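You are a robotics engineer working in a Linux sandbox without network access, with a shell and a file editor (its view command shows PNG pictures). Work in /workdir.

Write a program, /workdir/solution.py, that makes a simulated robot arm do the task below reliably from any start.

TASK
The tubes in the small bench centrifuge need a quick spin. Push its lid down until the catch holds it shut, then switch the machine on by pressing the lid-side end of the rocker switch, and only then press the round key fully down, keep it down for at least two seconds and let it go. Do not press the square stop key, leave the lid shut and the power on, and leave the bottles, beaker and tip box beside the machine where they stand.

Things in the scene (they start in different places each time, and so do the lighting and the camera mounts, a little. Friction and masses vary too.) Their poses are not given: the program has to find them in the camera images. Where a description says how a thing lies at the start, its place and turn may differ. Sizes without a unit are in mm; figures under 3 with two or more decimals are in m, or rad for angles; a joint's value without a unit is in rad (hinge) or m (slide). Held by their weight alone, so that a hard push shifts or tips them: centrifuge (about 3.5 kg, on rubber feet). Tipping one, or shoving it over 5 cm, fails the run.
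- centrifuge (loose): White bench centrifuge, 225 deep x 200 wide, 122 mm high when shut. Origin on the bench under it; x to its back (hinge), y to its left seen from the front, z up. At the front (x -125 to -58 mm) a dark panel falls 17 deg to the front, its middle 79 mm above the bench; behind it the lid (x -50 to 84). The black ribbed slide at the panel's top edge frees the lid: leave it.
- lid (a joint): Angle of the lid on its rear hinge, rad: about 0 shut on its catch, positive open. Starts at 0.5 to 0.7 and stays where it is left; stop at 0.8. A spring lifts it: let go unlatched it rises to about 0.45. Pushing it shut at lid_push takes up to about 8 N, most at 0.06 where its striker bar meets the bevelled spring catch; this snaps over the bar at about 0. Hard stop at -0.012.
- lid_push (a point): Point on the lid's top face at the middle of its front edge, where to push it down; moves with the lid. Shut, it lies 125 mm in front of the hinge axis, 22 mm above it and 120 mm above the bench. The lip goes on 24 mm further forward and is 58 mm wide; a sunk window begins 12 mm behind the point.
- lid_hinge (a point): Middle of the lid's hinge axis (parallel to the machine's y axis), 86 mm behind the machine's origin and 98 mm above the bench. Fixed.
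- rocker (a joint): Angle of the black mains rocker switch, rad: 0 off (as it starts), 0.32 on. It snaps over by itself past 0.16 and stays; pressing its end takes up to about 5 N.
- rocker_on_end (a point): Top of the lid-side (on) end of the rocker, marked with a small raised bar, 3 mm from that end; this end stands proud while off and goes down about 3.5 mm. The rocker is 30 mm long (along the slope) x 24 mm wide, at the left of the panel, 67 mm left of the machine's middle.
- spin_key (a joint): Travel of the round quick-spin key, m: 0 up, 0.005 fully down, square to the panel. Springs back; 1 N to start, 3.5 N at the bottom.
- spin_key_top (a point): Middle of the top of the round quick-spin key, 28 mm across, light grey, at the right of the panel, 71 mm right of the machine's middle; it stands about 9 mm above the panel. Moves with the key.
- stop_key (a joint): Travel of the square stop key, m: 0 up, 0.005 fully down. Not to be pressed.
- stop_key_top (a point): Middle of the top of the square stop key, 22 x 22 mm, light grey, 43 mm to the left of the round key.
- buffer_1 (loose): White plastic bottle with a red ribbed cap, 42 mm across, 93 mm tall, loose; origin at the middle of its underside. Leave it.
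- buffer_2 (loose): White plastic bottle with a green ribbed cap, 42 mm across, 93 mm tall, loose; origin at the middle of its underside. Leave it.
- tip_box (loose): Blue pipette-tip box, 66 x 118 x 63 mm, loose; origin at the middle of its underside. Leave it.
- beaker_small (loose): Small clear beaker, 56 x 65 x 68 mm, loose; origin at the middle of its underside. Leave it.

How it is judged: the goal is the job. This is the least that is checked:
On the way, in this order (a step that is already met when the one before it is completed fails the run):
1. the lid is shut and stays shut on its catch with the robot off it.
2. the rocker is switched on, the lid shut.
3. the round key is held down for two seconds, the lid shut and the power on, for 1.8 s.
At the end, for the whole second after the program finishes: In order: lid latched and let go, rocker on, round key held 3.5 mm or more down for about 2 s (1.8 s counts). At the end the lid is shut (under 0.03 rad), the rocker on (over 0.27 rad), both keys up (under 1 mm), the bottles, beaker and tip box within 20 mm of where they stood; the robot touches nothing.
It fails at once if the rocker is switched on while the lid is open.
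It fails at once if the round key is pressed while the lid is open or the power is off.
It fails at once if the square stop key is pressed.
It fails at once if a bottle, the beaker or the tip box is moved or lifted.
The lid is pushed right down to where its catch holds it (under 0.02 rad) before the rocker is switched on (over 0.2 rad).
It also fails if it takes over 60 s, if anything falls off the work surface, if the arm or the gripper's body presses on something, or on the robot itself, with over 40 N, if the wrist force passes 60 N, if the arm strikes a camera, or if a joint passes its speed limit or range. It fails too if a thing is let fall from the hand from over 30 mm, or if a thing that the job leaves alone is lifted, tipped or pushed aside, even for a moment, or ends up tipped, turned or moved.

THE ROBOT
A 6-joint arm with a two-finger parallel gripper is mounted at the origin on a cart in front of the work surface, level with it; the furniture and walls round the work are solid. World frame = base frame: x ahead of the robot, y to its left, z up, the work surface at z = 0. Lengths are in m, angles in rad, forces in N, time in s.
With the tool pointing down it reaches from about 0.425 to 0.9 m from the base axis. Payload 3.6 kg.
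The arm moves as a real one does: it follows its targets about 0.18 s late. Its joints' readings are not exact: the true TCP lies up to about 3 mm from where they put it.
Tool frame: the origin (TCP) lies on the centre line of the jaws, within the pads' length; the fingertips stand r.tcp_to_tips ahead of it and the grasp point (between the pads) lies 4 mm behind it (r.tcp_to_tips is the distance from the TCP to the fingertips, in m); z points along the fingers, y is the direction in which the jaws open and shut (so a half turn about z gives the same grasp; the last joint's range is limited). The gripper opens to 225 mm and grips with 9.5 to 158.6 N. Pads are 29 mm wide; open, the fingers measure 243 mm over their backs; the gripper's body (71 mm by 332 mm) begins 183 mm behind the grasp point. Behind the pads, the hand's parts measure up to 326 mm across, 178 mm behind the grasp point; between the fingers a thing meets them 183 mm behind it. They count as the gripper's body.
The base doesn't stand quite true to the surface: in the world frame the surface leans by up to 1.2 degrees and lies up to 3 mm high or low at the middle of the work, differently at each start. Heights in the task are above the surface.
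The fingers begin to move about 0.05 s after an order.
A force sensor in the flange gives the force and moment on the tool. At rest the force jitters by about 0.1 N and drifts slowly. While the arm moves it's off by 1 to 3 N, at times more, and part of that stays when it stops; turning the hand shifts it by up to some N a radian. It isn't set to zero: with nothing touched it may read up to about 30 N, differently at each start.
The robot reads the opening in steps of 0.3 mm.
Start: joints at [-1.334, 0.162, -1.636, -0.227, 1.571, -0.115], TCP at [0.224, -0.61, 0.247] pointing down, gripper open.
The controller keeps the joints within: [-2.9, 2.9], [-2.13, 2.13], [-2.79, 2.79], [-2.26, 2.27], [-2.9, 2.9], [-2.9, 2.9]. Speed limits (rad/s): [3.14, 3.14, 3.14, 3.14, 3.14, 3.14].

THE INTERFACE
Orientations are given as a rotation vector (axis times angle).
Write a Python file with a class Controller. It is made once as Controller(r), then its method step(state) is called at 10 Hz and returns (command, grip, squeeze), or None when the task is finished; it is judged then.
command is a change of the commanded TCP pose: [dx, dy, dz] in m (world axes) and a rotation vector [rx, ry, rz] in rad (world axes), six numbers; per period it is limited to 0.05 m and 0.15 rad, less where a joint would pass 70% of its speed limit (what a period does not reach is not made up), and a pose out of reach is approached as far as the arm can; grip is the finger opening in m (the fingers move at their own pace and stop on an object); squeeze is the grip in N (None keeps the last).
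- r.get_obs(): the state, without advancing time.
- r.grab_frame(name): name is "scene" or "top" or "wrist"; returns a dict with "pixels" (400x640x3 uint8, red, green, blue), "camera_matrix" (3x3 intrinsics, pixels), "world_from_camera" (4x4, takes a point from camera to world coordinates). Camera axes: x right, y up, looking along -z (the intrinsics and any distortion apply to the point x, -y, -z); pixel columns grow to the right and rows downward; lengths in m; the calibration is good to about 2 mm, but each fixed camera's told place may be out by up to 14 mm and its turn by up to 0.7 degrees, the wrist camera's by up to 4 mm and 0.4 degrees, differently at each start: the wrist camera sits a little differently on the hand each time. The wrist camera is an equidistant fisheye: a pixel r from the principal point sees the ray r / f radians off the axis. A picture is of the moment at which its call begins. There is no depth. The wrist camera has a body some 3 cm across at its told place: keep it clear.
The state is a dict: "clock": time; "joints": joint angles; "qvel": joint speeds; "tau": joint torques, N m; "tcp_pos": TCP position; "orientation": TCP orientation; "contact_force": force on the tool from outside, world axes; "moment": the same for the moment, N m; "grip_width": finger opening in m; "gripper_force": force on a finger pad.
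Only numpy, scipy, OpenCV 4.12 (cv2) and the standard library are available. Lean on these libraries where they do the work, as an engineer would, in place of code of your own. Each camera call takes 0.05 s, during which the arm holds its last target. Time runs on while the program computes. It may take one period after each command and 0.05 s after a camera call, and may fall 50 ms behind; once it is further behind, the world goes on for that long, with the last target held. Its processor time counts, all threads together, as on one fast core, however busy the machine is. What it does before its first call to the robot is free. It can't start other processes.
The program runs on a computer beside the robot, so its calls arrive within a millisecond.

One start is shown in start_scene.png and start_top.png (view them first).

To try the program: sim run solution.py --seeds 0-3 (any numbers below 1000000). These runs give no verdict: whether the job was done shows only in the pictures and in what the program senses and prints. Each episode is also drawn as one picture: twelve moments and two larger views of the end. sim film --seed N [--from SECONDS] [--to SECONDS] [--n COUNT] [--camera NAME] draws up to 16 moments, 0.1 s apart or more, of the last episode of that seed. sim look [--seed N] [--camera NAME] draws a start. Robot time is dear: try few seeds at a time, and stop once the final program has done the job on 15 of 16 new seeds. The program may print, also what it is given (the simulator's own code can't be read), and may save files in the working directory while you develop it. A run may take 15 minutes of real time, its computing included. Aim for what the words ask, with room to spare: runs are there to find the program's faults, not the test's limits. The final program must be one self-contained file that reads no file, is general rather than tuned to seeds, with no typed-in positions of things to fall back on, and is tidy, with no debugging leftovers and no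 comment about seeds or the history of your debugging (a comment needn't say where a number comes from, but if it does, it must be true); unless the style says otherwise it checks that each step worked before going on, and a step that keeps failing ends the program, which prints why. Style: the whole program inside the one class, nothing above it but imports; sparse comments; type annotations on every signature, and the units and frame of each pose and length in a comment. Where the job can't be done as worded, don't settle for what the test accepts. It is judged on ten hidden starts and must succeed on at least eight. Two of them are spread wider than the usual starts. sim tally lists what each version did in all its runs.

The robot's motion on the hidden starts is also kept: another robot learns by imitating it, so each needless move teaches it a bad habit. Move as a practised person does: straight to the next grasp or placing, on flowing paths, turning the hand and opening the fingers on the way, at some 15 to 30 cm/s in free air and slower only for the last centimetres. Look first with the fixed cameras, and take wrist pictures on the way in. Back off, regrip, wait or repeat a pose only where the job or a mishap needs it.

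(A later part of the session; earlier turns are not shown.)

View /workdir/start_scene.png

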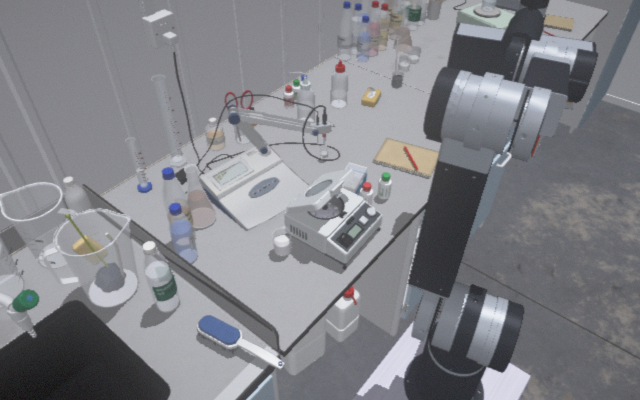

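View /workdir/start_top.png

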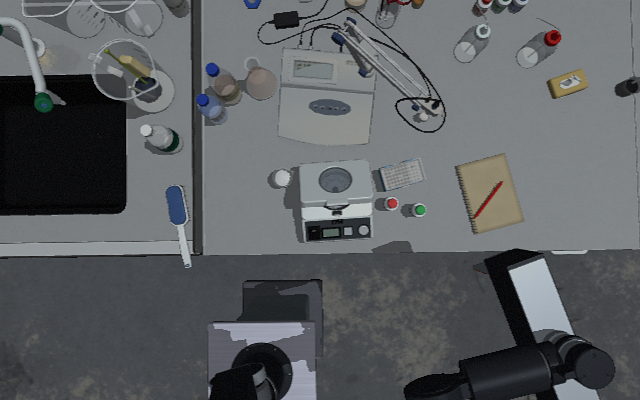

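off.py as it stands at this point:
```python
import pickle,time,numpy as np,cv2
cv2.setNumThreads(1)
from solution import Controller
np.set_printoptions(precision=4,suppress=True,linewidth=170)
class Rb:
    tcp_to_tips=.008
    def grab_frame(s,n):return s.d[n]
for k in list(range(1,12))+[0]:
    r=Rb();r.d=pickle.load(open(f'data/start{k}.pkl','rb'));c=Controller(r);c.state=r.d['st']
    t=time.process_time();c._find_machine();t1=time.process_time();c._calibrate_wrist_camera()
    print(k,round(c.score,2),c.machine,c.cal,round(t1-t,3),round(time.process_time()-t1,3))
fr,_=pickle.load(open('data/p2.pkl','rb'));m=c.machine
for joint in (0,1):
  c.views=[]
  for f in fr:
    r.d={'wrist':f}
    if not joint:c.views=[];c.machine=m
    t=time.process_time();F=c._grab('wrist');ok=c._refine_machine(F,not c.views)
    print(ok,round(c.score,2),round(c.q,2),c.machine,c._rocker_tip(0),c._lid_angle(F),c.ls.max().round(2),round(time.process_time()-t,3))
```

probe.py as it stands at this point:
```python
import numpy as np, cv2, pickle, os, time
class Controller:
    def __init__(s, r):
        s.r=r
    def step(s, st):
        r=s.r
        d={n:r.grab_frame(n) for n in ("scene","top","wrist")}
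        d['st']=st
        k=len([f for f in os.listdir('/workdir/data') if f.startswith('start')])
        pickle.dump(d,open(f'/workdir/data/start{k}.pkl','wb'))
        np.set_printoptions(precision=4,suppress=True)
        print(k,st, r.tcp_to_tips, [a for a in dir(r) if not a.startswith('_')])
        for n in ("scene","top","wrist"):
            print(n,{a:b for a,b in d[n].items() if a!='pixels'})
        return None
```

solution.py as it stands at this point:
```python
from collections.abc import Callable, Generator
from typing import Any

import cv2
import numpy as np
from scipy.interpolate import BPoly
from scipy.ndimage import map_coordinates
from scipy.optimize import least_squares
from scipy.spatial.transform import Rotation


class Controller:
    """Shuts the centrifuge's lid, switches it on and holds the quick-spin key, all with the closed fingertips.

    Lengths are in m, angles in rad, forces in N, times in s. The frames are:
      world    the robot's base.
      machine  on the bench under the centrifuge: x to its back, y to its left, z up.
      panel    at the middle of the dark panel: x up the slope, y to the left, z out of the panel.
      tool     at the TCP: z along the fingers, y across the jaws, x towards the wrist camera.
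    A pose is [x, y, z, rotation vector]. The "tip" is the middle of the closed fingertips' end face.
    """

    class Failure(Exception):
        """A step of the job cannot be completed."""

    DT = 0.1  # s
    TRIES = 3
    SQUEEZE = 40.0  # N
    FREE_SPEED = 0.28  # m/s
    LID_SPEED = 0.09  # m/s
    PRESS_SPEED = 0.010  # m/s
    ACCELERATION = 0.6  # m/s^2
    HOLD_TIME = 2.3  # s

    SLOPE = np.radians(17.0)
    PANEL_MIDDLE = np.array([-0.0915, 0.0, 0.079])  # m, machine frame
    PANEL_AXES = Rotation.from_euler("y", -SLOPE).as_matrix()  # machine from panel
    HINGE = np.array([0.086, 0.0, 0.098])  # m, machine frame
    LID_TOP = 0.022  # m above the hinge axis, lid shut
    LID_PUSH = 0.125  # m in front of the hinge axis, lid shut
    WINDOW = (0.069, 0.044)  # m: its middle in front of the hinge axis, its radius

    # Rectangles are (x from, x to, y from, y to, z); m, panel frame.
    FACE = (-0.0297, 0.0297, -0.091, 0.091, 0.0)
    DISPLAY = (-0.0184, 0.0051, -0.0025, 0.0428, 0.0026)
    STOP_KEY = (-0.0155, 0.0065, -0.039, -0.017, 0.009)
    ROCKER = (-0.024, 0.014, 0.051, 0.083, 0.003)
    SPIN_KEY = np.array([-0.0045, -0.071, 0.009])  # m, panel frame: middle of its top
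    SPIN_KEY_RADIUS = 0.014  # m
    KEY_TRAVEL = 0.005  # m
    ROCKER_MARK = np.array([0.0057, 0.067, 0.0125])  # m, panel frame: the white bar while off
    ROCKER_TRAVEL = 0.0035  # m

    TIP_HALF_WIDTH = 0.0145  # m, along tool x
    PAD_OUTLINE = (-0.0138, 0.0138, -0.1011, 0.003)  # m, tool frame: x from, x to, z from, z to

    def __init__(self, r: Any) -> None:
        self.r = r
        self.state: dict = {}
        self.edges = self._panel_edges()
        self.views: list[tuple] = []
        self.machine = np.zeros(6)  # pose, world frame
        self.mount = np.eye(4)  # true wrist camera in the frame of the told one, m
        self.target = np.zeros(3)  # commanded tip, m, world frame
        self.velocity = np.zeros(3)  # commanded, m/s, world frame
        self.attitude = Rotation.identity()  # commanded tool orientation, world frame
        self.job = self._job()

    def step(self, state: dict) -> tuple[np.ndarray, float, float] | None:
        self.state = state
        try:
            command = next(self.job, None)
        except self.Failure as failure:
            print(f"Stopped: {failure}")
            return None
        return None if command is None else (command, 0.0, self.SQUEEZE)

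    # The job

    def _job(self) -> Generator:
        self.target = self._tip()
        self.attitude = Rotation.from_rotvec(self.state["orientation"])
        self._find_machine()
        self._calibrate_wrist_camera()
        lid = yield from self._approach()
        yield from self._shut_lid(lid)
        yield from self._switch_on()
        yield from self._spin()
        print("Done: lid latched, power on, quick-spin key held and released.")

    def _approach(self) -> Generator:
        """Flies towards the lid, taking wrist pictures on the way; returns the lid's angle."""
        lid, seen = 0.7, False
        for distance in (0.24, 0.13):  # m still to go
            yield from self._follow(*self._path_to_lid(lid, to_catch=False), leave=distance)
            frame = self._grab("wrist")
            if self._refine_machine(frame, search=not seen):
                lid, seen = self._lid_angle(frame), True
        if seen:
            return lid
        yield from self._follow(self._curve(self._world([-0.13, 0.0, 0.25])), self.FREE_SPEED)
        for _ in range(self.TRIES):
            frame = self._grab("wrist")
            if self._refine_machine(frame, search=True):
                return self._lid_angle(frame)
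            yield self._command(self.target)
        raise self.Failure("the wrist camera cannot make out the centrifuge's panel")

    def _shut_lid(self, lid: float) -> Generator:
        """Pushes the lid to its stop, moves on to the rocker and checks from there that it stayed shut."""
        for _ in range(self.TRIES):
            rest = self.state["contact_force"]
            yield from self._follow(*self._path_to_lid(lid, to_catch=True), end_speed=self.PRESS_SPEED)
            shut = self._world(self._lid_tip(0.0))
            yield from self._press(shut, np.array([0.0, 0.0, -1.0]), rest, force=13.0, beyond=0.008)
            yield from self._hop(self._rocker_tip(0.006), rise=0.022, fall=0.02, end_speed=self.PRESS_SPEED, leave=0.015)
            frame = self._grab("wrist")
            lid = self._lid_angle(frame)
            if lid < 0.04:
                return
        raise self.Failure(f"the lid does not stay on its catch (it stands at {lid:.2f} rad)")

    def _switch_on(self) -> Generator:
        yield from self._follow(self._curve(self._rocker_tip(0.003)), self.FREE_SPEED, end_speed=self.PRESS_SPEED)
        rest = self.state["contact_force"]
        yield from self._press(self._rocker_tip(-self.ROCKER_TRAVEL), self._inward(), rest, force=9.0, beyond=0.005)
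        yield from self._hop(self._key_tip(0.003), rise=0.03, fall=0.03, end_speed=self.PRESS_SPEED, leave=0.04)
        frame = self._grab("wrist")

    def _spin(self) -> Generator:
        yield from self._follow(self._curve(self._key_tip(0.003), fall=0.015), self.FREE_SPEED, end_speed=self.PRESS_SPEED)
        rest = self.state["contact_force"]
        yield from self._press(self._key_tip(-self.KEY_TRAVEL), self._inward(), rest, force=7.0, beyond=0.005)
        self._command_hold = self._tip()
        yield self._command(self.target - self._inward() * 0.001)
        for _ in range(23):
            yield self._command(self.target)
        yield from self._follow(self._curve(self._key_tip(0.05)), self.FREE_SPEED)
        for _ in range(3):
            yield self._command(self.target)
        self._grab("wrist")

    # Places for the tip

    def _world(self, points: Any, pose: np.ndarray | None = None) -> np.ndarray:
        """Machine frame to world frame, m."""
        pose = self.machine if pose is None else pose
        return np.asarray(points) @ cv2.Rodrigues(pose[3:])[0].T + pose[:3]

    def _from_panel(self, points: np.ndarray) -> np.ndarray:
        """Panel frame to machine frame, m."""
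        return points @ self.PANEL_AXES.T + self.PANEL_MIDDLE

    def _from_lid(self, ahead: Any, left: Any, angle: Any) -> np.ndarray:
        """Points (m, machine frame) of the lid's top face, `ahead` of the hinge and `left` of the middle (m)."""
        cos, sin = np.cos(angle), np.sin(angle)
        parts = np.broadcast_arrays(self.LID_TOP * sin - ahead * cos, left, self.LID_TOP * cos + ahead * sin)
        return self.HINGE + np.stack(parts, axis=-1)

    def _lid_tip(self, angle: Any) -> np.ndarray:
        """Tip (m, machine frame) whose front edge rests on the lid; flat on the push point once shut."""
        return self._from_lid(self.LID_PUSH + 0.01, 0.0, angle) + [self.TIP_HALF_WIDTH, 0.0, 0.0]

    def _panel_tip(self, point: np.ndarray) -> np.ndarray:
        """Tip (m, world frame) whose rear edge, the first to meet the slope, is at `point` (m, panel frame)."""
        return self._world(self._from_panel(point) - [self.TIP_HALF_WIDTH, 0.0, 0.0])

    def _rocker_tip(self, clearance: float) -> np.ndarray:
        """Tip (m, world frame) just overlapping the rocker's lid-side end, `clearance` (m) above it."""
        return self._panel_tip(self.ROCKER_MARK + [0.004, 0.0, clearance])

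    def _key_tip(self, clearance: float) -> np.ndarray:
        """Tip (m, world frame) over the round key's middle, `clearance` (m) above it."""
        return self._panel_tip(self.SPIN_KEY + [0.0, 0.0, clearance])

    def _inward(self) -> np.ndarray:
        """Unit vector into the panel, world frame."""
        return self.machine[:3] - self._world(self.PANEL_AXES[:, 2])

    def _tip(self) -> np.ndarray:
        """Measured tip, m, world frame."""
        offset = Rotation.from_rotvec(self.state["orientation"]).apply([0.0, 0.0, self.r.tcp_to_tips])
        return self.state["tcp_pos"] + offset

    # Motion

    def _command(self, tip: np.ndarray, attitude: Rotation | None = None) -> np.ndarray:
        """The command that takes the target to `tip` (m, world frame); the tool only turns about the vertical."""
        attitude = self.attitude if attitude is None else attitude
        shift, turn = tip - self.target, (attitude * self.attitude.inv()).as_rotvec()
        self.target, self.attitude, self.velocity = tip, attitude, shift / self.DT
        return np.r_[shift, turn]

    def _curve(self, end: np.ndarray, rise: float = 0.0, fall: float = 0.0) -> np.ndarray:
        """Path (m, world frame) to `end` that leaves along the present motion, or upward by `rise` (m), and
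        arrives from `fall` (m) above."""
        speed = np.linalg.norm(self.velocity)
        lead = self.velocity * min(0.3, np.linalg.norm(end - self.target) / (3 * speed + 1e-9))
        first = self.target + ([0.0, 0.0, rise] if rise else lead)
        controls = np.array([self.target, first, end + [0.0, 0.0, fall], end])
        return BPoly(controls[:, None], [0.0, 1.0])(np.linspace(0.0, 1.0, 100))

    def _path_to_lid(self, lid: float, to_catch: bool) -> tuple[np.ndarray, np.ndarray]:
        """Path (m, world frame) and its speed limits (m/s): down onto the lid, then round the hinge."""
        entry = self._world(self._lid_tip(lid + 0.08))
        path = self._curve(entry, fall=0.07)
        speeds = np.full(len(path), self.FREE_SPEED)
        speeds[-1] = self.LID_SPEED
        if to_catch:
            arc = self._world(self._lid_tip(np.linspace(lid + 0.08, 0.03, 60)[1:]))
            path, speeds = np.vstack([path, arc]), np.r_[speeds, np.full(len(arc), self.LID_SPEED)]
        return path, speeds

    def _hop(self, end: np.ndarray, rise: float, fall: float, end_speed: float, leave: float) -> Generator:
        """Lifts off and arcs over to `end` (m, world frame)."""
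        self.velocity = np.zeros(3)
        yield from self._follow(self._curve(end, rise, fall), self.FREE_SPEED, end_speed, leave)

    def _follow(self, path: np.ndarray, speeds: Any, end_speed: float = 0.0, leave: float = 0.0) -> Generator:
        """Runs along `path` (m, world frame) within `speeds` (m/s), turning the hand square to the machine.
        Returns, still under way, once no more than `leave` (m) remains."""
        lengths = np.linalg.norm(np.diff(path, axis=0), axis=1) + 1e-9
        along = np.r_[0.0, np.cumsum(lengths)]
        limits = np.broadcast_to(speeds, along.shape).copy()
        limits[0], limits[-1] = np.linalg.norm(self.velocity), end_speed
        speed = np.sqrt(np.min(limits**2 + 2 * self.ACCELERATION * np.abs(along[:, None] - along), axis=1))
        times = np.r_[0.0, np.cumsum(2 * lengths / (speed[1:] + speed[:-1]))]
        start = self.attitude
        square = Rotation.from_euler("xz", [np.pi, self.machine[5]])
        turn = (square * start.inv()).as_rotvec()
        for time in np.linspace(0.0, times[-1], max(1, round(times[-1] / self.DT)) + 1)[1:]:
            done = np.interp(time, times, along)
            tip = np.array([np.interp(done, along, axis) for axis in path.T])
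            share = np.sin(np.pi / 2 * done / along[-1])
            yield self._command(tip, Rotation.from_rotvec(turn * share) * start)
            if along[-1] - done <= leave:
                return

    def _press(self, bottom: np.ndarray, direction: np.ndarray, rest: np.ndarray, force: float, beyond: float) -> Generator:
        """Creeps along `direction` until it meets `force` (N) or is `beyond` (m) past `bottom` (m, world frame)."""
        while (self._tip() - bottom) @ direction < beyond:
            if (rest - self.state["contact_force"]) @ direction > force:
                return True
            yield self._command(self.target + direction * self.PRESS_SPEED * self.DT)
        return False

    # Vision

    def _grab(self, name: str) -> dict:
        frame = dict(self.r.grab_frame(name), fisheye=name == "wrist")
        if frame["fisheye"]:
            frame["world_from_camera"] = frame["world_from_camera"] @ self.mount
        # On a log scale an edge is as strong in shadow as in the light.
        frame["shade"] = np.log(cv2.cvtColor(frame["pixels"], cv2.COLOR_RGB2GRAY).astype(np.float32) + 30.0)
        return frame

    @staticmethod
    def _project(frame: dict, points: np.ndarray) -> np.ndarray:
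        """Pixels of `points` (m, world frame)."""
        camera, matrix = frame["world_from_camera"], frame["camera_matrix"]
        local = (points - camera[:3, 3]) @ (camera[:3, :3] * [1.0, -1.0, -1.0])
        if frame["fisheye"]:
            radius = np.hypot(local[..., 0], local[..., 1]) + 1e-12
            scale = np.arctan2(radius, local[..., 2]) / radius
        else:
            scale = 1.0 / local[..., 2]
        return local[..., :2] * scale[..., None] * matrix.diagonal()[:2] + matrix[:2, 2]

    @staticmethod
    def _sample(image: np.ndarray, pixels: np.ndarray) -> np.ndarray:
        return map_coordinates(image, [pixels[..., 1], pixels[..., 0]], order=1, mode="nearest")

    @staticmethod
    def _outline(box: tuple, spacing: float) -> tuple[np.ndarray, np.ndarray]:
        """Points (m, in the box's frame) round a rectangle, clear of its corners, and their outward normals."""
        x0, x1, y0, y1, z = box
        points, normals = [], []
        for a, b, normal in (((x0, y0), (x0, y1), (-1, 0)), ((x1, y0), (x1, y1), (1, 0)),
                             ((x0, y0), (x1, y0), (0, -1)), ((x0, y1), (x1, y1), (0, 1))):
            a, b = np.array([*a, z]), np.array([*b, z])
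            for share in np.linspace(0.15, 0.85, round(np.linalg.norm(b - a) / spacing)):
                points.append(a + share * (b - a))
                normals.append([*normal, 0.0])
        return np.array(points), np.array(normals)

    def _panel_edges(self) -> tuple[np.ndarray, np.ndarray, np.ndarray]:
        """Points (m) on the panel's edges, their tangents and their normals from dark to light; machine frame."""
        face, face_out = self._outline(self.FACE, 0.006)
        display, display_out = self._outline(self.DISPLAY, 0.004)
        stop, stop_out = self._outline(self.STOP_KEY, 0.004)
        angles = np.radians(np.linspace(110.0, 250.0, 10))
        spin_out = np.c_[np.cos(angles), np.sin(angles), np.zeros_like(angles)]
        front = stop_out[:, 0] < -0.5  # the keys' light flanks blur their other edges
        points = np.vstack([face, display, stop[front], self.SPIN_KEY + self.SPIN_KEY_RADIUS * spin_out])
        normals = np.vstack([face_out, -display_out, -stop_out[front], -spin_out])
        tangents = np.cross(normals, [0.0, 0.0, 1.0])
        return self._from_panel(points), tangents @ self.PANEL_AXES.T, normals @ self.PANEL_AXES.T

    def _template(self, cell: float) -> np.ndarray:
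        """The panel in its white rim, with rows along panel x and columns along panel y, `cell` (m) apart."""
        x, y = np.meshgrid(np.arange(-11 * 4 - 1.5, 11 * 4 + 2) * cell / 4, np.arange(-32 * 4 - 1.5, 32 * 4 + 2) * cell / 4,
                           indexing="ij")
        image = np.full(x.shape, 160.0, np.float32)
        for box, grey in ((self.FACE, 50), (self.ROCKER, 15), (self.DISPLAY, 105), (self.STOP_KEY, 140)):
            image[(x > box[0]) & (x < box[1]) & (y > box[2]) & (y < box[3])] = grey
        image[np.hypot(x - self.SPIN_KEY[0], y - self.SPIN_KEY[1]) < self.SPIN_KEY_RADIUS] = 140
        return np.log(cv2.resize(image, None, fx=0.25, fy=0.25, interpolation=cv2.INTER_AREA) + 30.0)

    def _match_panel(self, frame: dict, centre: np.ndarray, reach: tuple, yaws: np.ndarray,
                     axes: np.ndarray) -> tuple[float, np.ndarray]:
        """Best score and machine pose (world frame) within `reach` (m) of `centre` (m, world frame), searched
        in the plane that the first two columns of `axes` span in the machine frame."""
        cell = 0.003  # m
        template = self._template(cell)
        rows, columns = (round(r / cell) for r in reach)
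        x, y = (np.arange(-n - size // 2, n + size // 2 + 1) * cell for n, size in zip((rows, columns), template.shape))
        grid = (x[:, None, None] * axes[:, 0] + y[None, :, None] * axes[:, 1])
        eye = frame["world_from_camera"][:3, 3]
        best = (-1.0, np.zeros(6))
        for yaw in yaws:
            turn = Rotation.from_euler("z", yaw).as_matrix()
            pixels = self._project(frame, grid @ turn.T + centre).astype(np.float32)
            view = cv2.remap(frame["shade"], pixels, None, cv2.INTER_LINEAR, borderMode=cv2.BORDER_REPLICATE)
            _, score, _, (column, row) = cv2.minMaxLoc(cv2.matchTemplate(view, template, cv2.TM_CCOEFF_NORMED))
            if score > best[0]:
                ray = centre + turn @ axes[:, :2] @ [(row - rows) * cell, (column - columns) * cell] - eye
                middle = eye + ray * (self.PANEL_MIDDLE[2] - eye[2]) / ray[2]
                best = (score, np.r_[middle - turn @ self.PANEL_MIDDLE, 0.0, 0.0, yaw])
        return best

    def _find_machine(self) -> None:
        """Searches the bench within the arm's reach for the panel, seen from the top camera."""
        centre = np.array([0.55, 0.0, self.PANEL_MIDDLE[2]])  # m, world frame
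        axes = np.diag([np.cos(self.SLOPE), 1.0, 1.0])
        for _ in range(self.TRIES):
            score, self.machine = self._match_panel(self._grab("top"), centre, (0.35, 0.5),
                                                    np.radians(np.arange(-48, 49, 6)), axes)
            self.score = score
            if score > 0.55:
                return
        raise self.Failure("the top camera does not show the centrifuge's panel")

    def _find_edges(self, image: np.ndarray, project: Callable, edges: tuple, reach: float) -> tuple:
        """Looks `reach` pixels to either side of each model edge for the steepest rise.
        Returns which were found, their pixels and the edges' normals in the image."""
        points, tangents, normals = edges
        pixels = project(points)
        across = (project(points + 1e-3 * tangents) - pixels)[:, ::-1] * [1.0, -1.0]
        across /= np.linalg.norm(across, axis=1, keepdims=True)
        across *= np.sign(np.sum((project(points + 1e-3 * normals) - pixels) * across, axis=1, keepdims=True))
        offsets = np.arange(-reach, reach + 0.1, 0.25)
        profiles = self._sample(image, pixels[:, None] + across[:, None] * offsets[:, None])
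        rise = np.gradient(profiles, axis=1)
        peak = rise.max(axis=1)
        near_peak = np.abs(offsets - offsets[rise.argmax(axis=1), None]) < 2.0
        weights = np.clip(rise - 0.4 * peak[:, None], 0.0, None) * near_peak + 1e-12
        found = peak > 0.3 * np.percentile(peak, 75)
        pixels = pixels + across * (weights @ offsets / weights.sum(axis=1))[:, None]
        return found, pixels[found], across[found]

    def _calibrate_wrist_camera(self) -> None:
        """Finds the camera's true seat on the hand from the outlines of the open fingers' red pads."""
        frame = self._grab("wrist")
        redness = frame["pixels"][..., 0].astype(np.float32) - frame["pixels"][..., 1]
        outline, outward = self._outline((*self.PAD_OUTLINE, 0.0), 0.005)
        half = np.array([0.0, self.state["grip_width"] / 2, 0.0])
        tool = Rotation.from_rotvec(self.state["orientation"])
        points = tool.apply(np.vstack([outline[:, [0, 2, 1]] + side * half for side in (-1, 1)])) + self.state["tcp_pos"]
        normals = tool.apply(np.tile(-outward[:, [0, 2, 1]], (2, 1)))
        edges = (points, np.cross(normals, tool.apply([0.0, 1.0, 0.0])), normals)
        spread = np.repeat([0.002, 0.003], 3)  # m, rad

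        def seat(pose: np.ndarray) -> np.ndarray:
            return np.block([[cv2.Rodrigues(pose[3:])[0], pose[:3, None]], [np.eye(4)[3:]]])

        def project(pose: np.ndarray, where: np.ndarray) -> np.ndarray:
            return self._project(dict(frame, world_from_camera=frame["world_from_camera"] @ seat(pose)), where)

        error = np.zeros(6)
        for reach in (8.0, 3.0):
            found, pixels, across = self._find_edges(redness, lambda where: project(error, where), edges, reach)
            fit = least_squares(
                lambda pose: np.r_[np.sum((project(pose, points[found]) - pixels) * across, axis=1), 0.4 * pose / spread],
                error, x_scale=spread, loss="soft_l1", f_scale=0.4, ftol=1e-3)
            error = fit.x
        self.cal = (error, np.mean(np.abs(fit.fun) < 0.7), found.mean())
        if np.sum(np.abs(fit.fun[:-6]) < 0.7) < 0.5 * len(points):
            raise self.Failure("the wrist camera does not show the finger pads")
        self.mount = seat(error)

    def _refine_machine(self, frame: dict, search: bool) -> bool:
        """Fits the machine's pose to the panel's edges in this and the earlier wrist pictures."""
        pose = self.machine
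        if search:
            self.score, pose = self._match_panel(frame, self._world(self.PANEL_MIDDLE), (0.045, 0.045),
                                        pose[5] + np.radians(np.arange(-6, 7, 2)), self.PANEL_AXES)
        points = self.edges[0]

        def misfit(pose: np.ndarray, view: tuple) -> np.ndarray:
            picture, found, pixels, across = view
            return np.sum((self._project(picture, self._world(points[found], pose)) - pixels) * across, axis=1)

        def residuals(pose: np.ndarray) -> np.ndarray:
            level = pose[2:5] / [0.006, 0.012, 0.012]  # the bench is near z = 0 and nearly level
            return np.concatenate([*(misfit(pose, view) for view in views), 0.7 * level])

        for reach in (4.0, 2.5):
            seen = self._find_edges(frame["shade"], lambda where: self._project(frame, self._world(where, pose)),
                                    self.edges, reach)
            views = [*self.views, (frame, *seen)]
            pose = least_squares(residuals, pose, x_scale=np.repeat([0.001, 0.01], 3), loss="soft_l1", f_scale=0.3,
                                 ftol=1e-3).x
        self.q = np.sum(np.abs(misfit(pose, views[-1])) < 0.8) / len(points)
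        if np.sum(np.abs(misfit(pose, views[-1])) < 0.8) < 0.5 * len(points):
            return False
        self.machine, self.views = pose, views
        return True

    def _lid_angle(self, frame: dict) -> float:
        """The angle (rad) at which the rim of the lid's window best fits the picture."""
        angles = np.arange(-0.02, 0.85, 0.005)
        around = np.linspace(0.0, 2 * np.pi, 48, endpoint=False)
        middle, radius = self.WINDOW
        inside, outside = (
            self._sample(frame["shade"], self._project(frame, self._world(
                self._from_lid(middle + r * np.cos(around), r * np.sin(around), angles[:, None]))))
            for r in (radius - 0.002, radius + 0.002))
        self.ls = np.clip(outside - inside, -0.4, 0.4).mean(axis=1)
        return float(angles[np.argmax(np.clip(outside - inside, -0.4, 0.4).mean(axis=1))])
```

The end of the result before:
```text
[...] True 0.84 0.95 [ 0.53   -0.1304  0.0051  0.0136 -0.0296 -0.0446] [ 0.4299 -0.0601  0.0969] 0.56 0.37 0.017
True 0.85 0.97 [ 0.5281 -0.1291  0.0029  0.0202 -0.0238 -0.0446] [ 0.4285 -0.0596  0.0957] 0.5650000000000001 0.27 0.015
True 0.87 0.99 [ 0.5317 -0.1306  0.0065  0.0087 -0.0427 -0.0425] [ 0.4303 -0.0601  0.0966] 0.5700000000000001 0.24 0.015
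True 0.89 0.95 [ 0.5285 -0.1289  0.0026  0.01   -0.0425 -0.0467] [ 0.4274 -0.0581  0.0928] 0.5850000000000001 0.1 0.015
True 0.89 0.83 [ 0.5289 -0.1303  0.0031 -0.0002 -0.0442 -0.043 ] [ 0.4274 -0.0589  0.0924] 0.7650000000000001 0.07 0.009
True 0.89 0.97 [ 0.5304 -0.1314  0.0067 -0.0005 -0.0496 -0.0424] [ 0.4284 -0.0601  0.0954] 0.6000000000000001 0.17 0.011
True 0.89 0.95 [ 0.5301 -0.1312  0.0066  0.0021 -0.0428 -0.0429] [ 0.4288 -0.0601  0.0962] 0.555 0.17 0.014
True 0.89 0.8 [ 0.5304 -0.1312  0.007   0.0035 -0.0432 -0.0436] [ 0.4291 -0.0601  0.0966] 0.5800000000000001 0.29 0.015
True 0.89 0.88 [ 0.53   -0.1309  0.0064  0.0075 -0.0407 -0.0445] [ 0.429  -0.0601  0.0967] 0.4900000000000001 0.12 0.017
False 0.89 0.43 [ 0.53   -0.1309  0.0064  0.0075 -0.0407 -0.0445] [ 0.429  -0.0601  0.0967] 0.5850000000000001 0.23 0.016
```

```bash
cd /workdir; python3 - <<'E'
s=open('solution.py').read()
s=s.replace('''        # On a log scale an edge is as strong in shadow as in the light.
        frame["shade"] = np.log(cv2.cvtColor(frame["pixels"], cv2.COLOR_RGB2GRAY).astype(np.float32) + 30.0)
''','''        frame["grey"] = cv2.cvtColor(frame["pixels"], cv2.COLOR_RGB2GRAY).astype(np.float32)
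        frame["shade"] = np.log(frame["grey"] + 30.0)  # contrast is then alike in light and shadow
''')
s=s.replace('self._find_edges(frame["shade"]','self._find_edges(frame["grey"]').replace("[0.006, 0.012, 0.012]","[0.006, 0.01, 0.003]")
open('solution.py','w').write(s)
E
OMP_NUM_THREADS=1 python3 off.py | tail -14
cat > wrap.txt <<'E'

import pickle, os, sys
Base = Controller
class Controller(Base):
    def __init__(s, r):
        Base.__init__(s, r); s.log=[]; s.frames=[]; s.ev=[]
        np.set_printoptions(precision=4,suppress=True,linewidth=170)
    def _grab(s, name):
        f=Base._grab(s,name); s.frames.append(dict({k:v for k,v in f.items() if k not in('grey','shade')},st=s.state,machine=s.machine.copy(),name=name)); return f
    def _refine_machine(s,*a,**k):
        ok=Base._refine_machine(s,*a,**k); print('refine',round(s.state['clock'],2),ok,s.machine,s._rocker_tip(0)); return ok
    def _lid_angle(s,f):
        a=Base._lid_angle(s,f); print('lid',round(s.state['clock'],2),a); return a
    def step(s, st):
        o=Base.step(s,st)
        names=[];g=s.job
        while g is not None and g.gi_frame is not None: names.append(g.gi_code.co_name); g=g.gi_yieldfrom
        s.log.append(dict(st,target=s.target.copy(),tip=s._tip(),ph='/'.join(names[1:]),machine=s.machine.copy(),cmd=None if o is None else o[0]))
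        if o is None:
            k=len([f for f in os.listdir('/workdir/data') if f.startswith('run')])
            pickle.dump((s.log,s.frames),open(f'/workdir/data/run{k}.pkl','wb')); print('saved',k)
        return o
E
cat > lg.py <<'E'
import pickle,sys,numpy as np
from scipy.spatial.transform import Rotation as R
np.set_printoptions(precision=1,suppress=True,linewidth=170,floatmode='fixed')
log,fr=pickle.load(open(f'data/run{sys.argv[1]}.pkl','rb'))
m=log[-1]['machine'];Ri=R.from_rotvec(m[3:]).inv()
for l in log:
    if len(sys.argv)>2 and l['clock']<float(sys.argv[2]):continue
    print(f"{l['clock']:.2f}",Ri.apply(l['tip']-m[:3])*1e3,Ri.apply(l['target']-m[:3])*1e3,l['contact_force']-log[-1]['contact_force'],'' if l['cmd'] is None else round(np.linalg.norm(l['cmd'][:3])*1e3,1),l['ph'])
E
cat solution.py wrap.txt > dbg.py; sim run dbg.py --seeds 0; python3 lg.py 0
```

```text
True 0.88 1.0 [ 0.5253 -0.1271 -0.0018  0.0248 -0.0012 -0.0448] [ 0.4279 -0.058   0.0936] 0.5700000000000001 0.31 0.016
True 0.81 0.91 [ 0.5243 -0.1283 -0.0051  0.0304 -0.0018 -0.0465] [ 0.4269 -0.0595  0.0906] 0.6050000000000001 0.27 0.016
True 0.84 0.99 [ 0.5271 -0.1297  0.0018  0.0211 -0.0016 -0.0422] [ 0.4295 -0.0605  0.0968] 0.555 0.39 0.017
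True 0.85 0.93 [ 0.5271 -0.1297  0.0027  0.0203 -0.0005 -0.0424] [ 0.4295 -0.0604  0.0978] 0.54 0.4 0.021
True 0.84 0.96 [ 0.5281 -0.1302  0.0033  0.0117 -0.004  -0.042 ] [ 0.4303 -0.0602  0.0974] 0.54 0.4 0.018
True 0.85 1.0 [ 0.5264 -0.1283  0.0011  0.0286 -0.0008 -0.0429] [ 0.4288 -0.0598  0.0967] 0.55 0.38 0.018
True 0.87 1.0 [ 0.5291 -0.1306  0.0032  0.0044 -0.0088 -0.0395] [ 0.4307 -0.0601  0.0964] 0.545 0.3 0.016
True 0.89 1.0 [ 0.5253 -0.1271 -0.0017  0.0247 -0.0012 -0.0448] [ 0.4279 -0.058   0.0936] 0.5700000000000001 0.31 0.016
True 0.89 0.84 [ 0.5266 -0.1294  0.0003  0.0088 -0.0138 -0.0416] [ 0.4278 -0.0591  0.0934] 0.5950000000000001 0.11 0.011
True 0.89 0.99 [ 0.5286 -0.1309  0.005   0.0077 -0.0219 -0.0412] [ 0.429  -0.0605  0.0971] 0.5700000000000001 0.31 0.013
True 0.89 0.92 [ 0.5285 -0.1307  0.005   0.0102 -0.0191 -0.0418] [ 0.4292 -0.0605  0.0976] 0.55 0.32 0.013
True 0.89 0.86 [ 0.529  -0.1306  0.0055  0.0113 -0.0216 -0.0419] [ 0.4294 -0.0605  0.0979] 0.555 0.38 0.012
True 0.89 0.97 [ 0.5286 -0.1304  0.0051  0.0146 -0.0192 -0.0425] [ 0.4293 -0.0605  0.0979] 0.54 0.24 0.014
False 0.89 0.4 [ 0.5286 -0.1304  0.0051  0.0146 -0.0192 -0.0425] [ 0.4293 -0.0605  0.0979] 0.5650000000000001 0.25 0.016
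seed 0: ran (12.77 s, 0.12 s of it while the program computed)
  peaks (forces smoothed over 0.04 s; joint_speed as a share of its limit): {'wrist_N': 23.14, 'joint_speed': 0.23}
  printed:
    refine 1.82 True [ 0.5257 -0.1269 -0.0021  0.0276 -0.0016 -0.0459] [ 0.4283 -0.058   0.0934]
    lid 1.82 0.5750000000000001
    refine 2.27 True [ 0.527  -0.1299  0.0012  0.0126 -0.0102 -0.0452] [ 0.4288 -0.0596  0.0948]
    lid 2.27 0.5750000000000001
    lid 5.62 0.23000000000000007
    lid 8.57 0.22500000000000006
    lid 11.43 0.23000000000000007
    Stopped: the lid does not stay on its catch (it stands at 0.23 rad)
    saved 0
seed 0 drawn, picture: /workdir/pics/film_14_0.png
1 run
0.00 [-278.7 -490.1  246.0] [-277.1 -487.7  246.1] [9.6 3.9 2.6] 3.0 _approach/_follow
0.33 [-278.7 -490.1  246.0] [-272.3 -480.2  246.6] [9.7 4.0 2.9] 8.9 _approach/_follow
0.42 [-278.3 -490.0  246.5] [-264.4 -467.8  247.3] [8.1 2.6 2.2] 14.7 _approach/_follow
0.53 [-274.9 -485.9  248.2] [-253.2 -450.4  248.1] [8.2 2.3 1.9] 20.7 _approach/_follow
0.62 [-268.7 -475.6  248.2] [-239.1 -428.3  249.2] [6.9 2.8 2.0] 26.2 _approach/_follow
0.72 [-259.3 -460.7  248.5] [-224.1 -405.0  250.1] [6.4 1.1 2.3] 27.8 _approach/_follow
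0.82 [-247.0 -442.1  249.6] [-209.1 -381.6  250.9] [6.2 2.4 3.0] 27.8 _approach/_follow
0.93 [-232.8 -421.1  251.0] [-194.1 -358.2  251.6] [7.1 2.9 1.2] 27.8 _approach/_follow
1.02 [-217.7 -399.1  252.5] [-179.2 -334.9  252.2] [9.3 4.9 2.7] 27.8 _approach/_follow
1.12 [-202.3 -376.9  254.0] [-164.2 -311.5  252.6] [6.5 4.1 3.4] 27.8 _approach/_follow
1.23 [-187.2 -353.6  254.7] [-149.2 -288.1  252.8] [6.4 3.8 2.6] 27.8 _approach/_follow
1.32 [-172.1 -330.2  255.1] [-134.2 -264.7  252.9] [3.9 3.7 2.2] 27.8 _approach/_follow
1.43 [-157.1 -306.8  255.5] [-119.2 -241.3  252.8] [5.0 2.6 0.6] 27.8 _approach/_follow
1.52 [-142.1 -283.3  255.6] [-104.3 -218.0  252.4] [3.4 4.1 3.3] 27.8 _approach/_follow
1.62 [-127.0 -259.9  255.6] [ -89.3 -194.6  251.8] [4.2 4.1 4.4] 27.8 _approach/_follow
1.73 [-111.9 -236.4  255.3] [ -74.3 -171.2  250.9] [4.3 3.7 2.2] 27.8 _approach/_follow
1.82 [ -96.9 -213.0  254.9] [ -60.0 -146.8  250.8] [3.2 2.6 3.1] 28.3 _approach/_follow
1.98 [ -77.7 -182.2  253.9] [ -46.9 -121.7  251.0] [ 2.0 -0.1  2.6] 28.3 _approach/_follow
2.08 [ -65.9 -162.6  253.6] [-34.5 -96.2 250.7] [2.0 0.3 2.5] 28.3 _approach/_follow
2.17 [ -53.4 -139.5  253.0] [-22.7 -70.6 248.9] [0.7 0.7 2.4] 28.3 _approach/_follow
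2.27 [ -41.4 -114.5  252.4] [-11.3 -44.6 250.1] [3.5 1.4 3.6] 28.4 _shut_lid/_follow
2.42 [-27.3 -80.6 251.8] [ -0.6 -18.9 246.7] [ 1.6 -0.0  1.8] 28.1 _shut_lid/_follow
2.52 [-19.5 -58.9 250.4] [  5.4  -4.0 228.7] [-0.8 -0.8  2.8] 24.1 _shut_lid/_follow
2.62 [-10.9 -35.4 247.5] [  6.7  -0.4 210.5] [0.7 2.1 0.8] 18.6 _shut_lid/_follow
2.73 [  0.3 -18.1 242.1] [  6.8   0.0 198.1] [4.1 3.7 4.8] 12.5 _shut_lid/_follow
2.83 [  4.7  -7.3 227.4] [  0.7  -0.0 191.5] [2.1 3.0 2.9] 9.0 _shut_lid/_follow
2.92 [  5.7  -2.6 213.1] [ -5.3  -0.0 184.6] [4.2 1.1 1.4] 9.1 _shut_lid/_follow
3.02 [  3.1  -0.9 202.7] [-10.9  -0.0 177.4] [ 1.8 -1.1  4.6] 9.1 _shut_lid/_follow
3.12 [ -1.3   0.5 192.7] [-15.9   0.0 169.8] [1.9 0.7 2.8] 9.1 _shut_lid/_follow
3.23 [ -6.7   1.6 182.6] [-20.4  -0.0 161.9] [ 0.5 -0.7  7.4] 9.1 _shut_lid/_follow
3.33 [-12.2   1.5 173.8] [-24.4  -0.0 153.7] [1.0 1.1 6.6] 9.1 _shut_lid/_follow
3.42 [-17.0   1.1 166.3] [-27.9  -0.0 145.2] [2.0 3.5 6.5] 9.1 _shut_lid/_follow
3.52 [-21.2   0.5 158.8] [-30.7  -0.0 136.6] [3.9 3.8 5.4] 9.1 _shut_lid/_follow
3.62 [-24.8   0.1 151.5] [-32.9   0.0 128.1] [3.5 3.0 4.5] 8.8 _shut_lid/_follow
3.73 [-27.5  -0.4 145.1] [-33.8   0.0 124.0] [2.2 4.3 8.1] 4.1 _shut_lid/_follow
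3.83 [-30.2  -0.4 137.1] [-33.8  -0.0 123.0] [3.8 4.2 6.4] 1.0 _shut_lid/_press
3.92 [-31.9  -0.4 130.6] [-33.8  -0.0 122.0] [1.2 5.2 9.5] 1.0 _shut_lid/_press
4.03 [-32.7  -0.4 127.0] [-33.8  -0.0 121.0] [1.6 5.5 8.9] 1.0 _shut_lid/_press
4.12 [-33.2  -0.3 125.0] [-33.8  -0.1 120.0] [1.9 4.1 8.0] 1.0 _shut_lid/_press
4.22 [-33.4  -0.3 123.5] [-33.8  -0.1 119.0] [1.3 4.2 7.9] 1.0 _shut_lid/_press
4.33 [-33.7  -0.3 122.0] [-33.8  -0.1 118.0] [-0.3  4.2  7.4] 1.0 _shut_lid/_press
4.42 [-33.9  -0.3 120.6] [-33.8  -0.1 117.0] [-2.0  4.1  8.1] 1.0 _shut_lid/_press
4.53 [-34.1  -0.2 119.4] [-33.9  -0.1 116.0] [-2.6  4.3  8.7] 1.0 _shut_lid/_press
4.62 [-34.2  -0.3 118.4] [-33.9  -0.1 115.0] [-5.4  4.1 11.7] 1.0 _shut_lid/_press
4.72 [-34.3  -0.3 117.4] [-33.9  -0.1 114.0] [-7.8  4.8 14.4] 1.0 _shut_lid/_press
4.83 [-34.4  -0.3 116.4] [-33.9  -0.1 113.0] [-10.5   5.2  16.5] 1.0 _shut_lid/_press
4.92 [-34.5  -0.3 115.4] [-34.4   0.4 116.2] [-12.7   5.6  19.4] 3.2 _shut_lid/_hop/_follow
5.03 [-34.6  -0.3 114.7] [-39.9   6.0 121.6] [-13.4   5.5  20.0] 9.5 _shut_lid/_hop/_follow
5.12 [-34.6  -0.3 114.7] [-51.3  17.3 123.8] [-11.7   4.4  14.0] 16.2 _shut_lid/_hop/_follow
5.22 [-35.6   0.6 118.7] [-67.4  33.2 122.1] [ 7.1 -4.9  7.3] 22.7 _shut_lid/_hop/_follow
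5.33 [-44.0   8.2 121.2] [-83.9  49.4 117.0] [ 4.0 -2.8  3.9] 23.7 _shut_lid/_hop/_follow
5.42 [-56.4  20.7 121.8] [-95.3  60.5 110.4] [ 3.8 -2.6  6.0] 17.2 _shut_lid/_hop/_follow
5.53 [-70.9  35.3 119.4] [-101.2   66.1  103.6] [ 4.1 -2.6  9.8] 10.7 _shut_lid/_hop/_follow
5.62 [-87.5  49.3 111.8] [-98.4  65.0 110.0] [-1.2  2.3  1.9] 7.1 _shut_lid/_follow
5.78 [-99.3  60.7 104.4] [-87.8  56.4 125.2] [-0.1  1.1  0.9] 20.4 _shut_lid/_follow
5.88 [-99.2  62.4 106.6] [-73.1  44.4 143.9] [-0.2  1.8  1.1] 26.6 _shut_lid/_follow
5.97 [-95.0  60.6 114.4] [-56.3  30.3 162.5] [-0.2  2.1  0.2] 28.7 _shut_lid/_follow
6.08 [-82.5  52.6 131.6] [-39.1  15.7 176.4] [0.3 3.2 3.2] 26.6 _shut_lid/_follow
6.17 [-67.1  40.9 149.8] [-24.6   3.1 176.0] [-0.4  0.7  5.2] 19.2 _shut_lid/_follow
6.28 [-50.7  27.6 165.3] [-21.4   0.1 162.9] [-0.1  0.3  5.5] 13.8 _shut_lid/_follow
6.38 [-35.7  15.0 172.5] [-24.2  -0.0 154.1] [ 5.0 -1.8  7.7] 9.3 _shut_lid/_follow
6.47 [-30.2   8.1 166.8] [-27.7  -0.0 145.6] [0.9 0.1 1.8] 9.2 _shut_lid/_follow
6.58 [-23.8   2.7 162.8] [-30.7   0.0 136.8] [ 2.7 -0.9  5.6] 9.2 _shut_lid/_follow
6.67 [-24.0   0.5 154.8] [-32.9   0.0 128.1] [ 2.2 -0.0  4.0] 8.9 _shut_lid/_follow
6.78 [-27.4   0.0 144.7] [-33.8   0.0 124.0] [ 1.1 -0.0  2.6] 4.2 _shut_lid/_follow
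6.88 [-30.3  -0.1 135.7] [-33.8  -0.0 123.0] [1.6 0.3 3.3] 1.0 _shut_lid/_press
6.97 [-32.3  -0.2 129.1] [-33.8  -0.0 122.0] [1.2 0.5 2.4] 1.0 _shut_lid/_press
7.08 [-33.1  -0.2 125.6] [-33.8  -0.0 121.0] [1.3 0.5 2.9] 1.0 _shut_lid/_press
7.17 [-33.4  -0.3 123.8] [-33.8  -0.1 120.0] [1.2 0.9 3.2] 1.0 _shut_lid/_press
7.28 [-33.5  -0.3 122.5] [-33.8  -0.1 119.0] [1.6 0.5 2.7] 1.0 _shut_lid/_press
7.38 [-33.5  -0.3 121.5] [-33.8  -0.1 118.0] [-2.2  1.5  8.4] 1.0 _shut_lid/_press
7.47 [-33.7  -0.3 120.4] [-33.8  -0.1 117.0] [-3.8  0.9  8.6] 1.0 _shut_lid/_press
7.58 [-33.8  -0.3 119.3] [-33.9  -0.1 116.0] [-4.9  0.7  9.2] 1.0 _shut_lid/_press
7.67 [-33.9  -0.3 118.2] [-33.9  -0.1 115.0] [-8.1  0.8 12.3] 1.0 _shut_lid/_press
7.78 [-34.1  -0.3 117.2] [-33.9  -0.1 114.0] [-10.4   1.1  14.8] 1.0 _shut_lid/_press
7.88 [-34.2  -0.3 116.2] [-34.4   0.4 117.2] [-12.8   1.4  17.6] 3.2 _shut_lid/_hop/_follow
7.97 [-34.2  -0.3 115.5] [-39.9   6.0 122.5] [-13.6   0.6  18.3] 9.5 _shut_lid/_hop/_follow
8.07 [-34.2  -0.3 115.6] [-51.3  17.4 124.5] [-11.1   0.2  12.4] 16.2 _shut_lid/_hop/_follow
8.18 [-35.4   0.7 119.3] [-67.5  33.2 122.6] [ 4.9 -2.8  6.4] 22.7 _shut_lid/_hop/_follow
8.28 [-44.0   8.5 121.8] [-83.9  49.4 117.2] [ 4.6 -2.7  5.1] 23.7 _shut_lid/_hop/_follow
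8.38 [-56.4  21.1 122.3] [-95.3  60.5 110.5] [ 3.6 -4.3  6.7] 17.3 _shut_lid/_hop/_follow
8.47 [-71.1  35.7 119.7] [-101.2   66.1  103.6] [ 3.0 -2.6  9.1] 10.7 _shut_lid/_hop/_follow
8.57 [-87.6  49.7 111.9] [-98.5  65.0 109.8] [-0.1  1.4  0.6] 6.9 _shut_lid/_follow
8.72 [-99.2  60.9 104.4] [-87.9  56.4 124.8] [0.6 1.7 1.2] 20.2 _shut_lid/_follow
8.82 [-99.2  62.5 106.5] [-73.4  44.5 143.3] [-0.6  2.1  0.0] 26.3 _shut_lid/_follow
8.93 [-95.0  60.8 114.2] [-56.8  30.5 161.7] [-1.8  2.3  0.1] 28.5 _shut_lid/_follow
9.03 [-82.6  52.8 131.2] [-39.7  16.0 175.7] [0.3 1.4 4.2] 26.5 _shut_lid/_follow
9.12 [-67.4  41.2 149.3] [-25.1   3.3 175.8] [1.2 0.9 4.3] 19.3 _shut_lid/_follow
9.22 [-51.1  27.9 164.7] [-21.7   0.1 162.7] [0.8 0.3 3.8] 13.9 _shut_lid/_follow
9.32 [-36.2  15.3 172.1] [-24.4   0.0 153.8] [ 5.0 -1.3  7.8] 9.3 _shut_lid/_follow
9.43 [-30.4   8.3 166.5] [-27.8   0.0 145.4] [2.2 0.1 3.6] 9.2 _shut_lid/_follow
9.53 [-24.1   2.8 162.4] [-30.7  -0.0 136.7] [ 3.6 -0.3  5.3] 9.2 _shut_lid/_follow
9.62 [-24.1   0.6 154.6] [-32.9   0.0 128.1] [3.6 0.1 4.2] 8.9 _shut_lid/_follow
9.72 [-27.4   0.1 144.6] [-33.8   0.0 124.0] [1.1 0.3 2.0] 4.1 _shut_lid/_follow
9.82 [-30.4  -0.1 135.4] [-33.8  -0.0 123.0] [1.9 0.6 2.1] 1.0 _shut_lid/_press
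9.93 [-32.4  -0.2 128.9] [-33.8  -0.0 122.0] [1.2 0.8 1.7] 1.0 _shut_lid/_press
10.03 [-33.3  -0.3 125.5] [-33.8  -0.0 121.0] [1.1 1.1 1.7] 1.0 _shut_lid/_press
10.12 [-33.4  -0.3 123.7] [-33.8  -0.1 120.0] [1.7 1.0 2.7] 1.0 _shut_lid/_press
10.22 [-33.5  -0.3 122.4] [-33.8  -0.1 119.0] [1.1 0.8 3.2] 1.0 _shut_lid/_press
10.32 [-33.6  -0.4 121.5] [-33.8  -0.1 118.0] [-2.5  1.3  8.7] 1.0 _shut_lid/_press
10.43 [-33.7  -0.4 120.3] [-33.8  -0.1 117.0] [-3.7  0.9  9.0] 1.0 _shut_lid/_press
10.53 [-33.9  -0.3 119.3] [-33.9  -0.1 116.0] [-5.4  0.4  9.7] 1.0 _shut_lid/_press
10.62 [-34.0  -0.3 118.2] [-33.9  -0.1 115.0] [-7.9  0.4 12.6] 1.0 _shut_lid/_press
10.72 [-34.1  -0.3 117.2] [-34.4   0.5 118.2] [-10.6   0.5  15.2] 3.2 _shut_lid/_hop/_follow
10.82 [-34.2  -0.3 116.5] [-40.0   6.1 123.4] [-11.4   0.3  16.2] 9.5 _shut_lid/_hop/_follow
10.93 [-34.2  -0.3 116.6] [-51.4  17.4 125.2] [-9.1 -0.6 10.1] 16.2 _shut_lid/_hop/_follow
11.03 [-35.6   0.9 120.1] [-67.5  33.3 123.1] [ 5.8 -4.5  6.3] 22.8 _shut_lid/_hop/_follow
11.12 [-44.5   9.0 122.6] [-84.0  49.5 117.5] [ 2.4 -1.8  4.2] 23.7 _shut_lid/_hop/_follow
11.22 [-57.4  21.9 122.6] [-95.4  60.6 110.6] [2.3 0.1 3.9] 17.3 _shut_lid/_hop/_follow
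11.32 [-72.2  36.5 119.7] [-101.2   66.2  103.6] [ 2.0 -2.8  8.5] 10.7 _shut_lid/_hop/_follow
11.43 [-88.1  50.3 112.1] [-101.2   66.2  103.6] [0.0 0.0 0.0]
```

```bash
cd /workdir; sim film --seed 0 --from 3 --to 6 --n 16 --camera wrist; sim film --seed 0 --from 4.9 --to 6 --n 12 --camera scene; cat > wf.py <<'E'
import pickle,sys,cv2,numpy as np
log,fr=pickle.load(open(f'data/run{sys.argv[1]}.pkl','rb'))
L=[cv2.resize(f['pixels'][40:320,140:500,::-1],None,fx=1.8,fy=1.8,interpolation=cv2.INTER_CUBIC) for f in fr[2:8]]
L+=[0*L[0]]*(6-len(L))
cv2.imwrite('W.png',np.vstack([np.hstack(L[:3]),np.hstack(L[3:])]))
E
python3 wf.py 0; ls pics
```

View /workdir/W.png

```text
picture: /workdir/pics/part_0_0.png
picture: /workdir/pics/part_1_0.png
film_13_0.png
film_14_0.png
part_0_0.png
part_1_0.png
```

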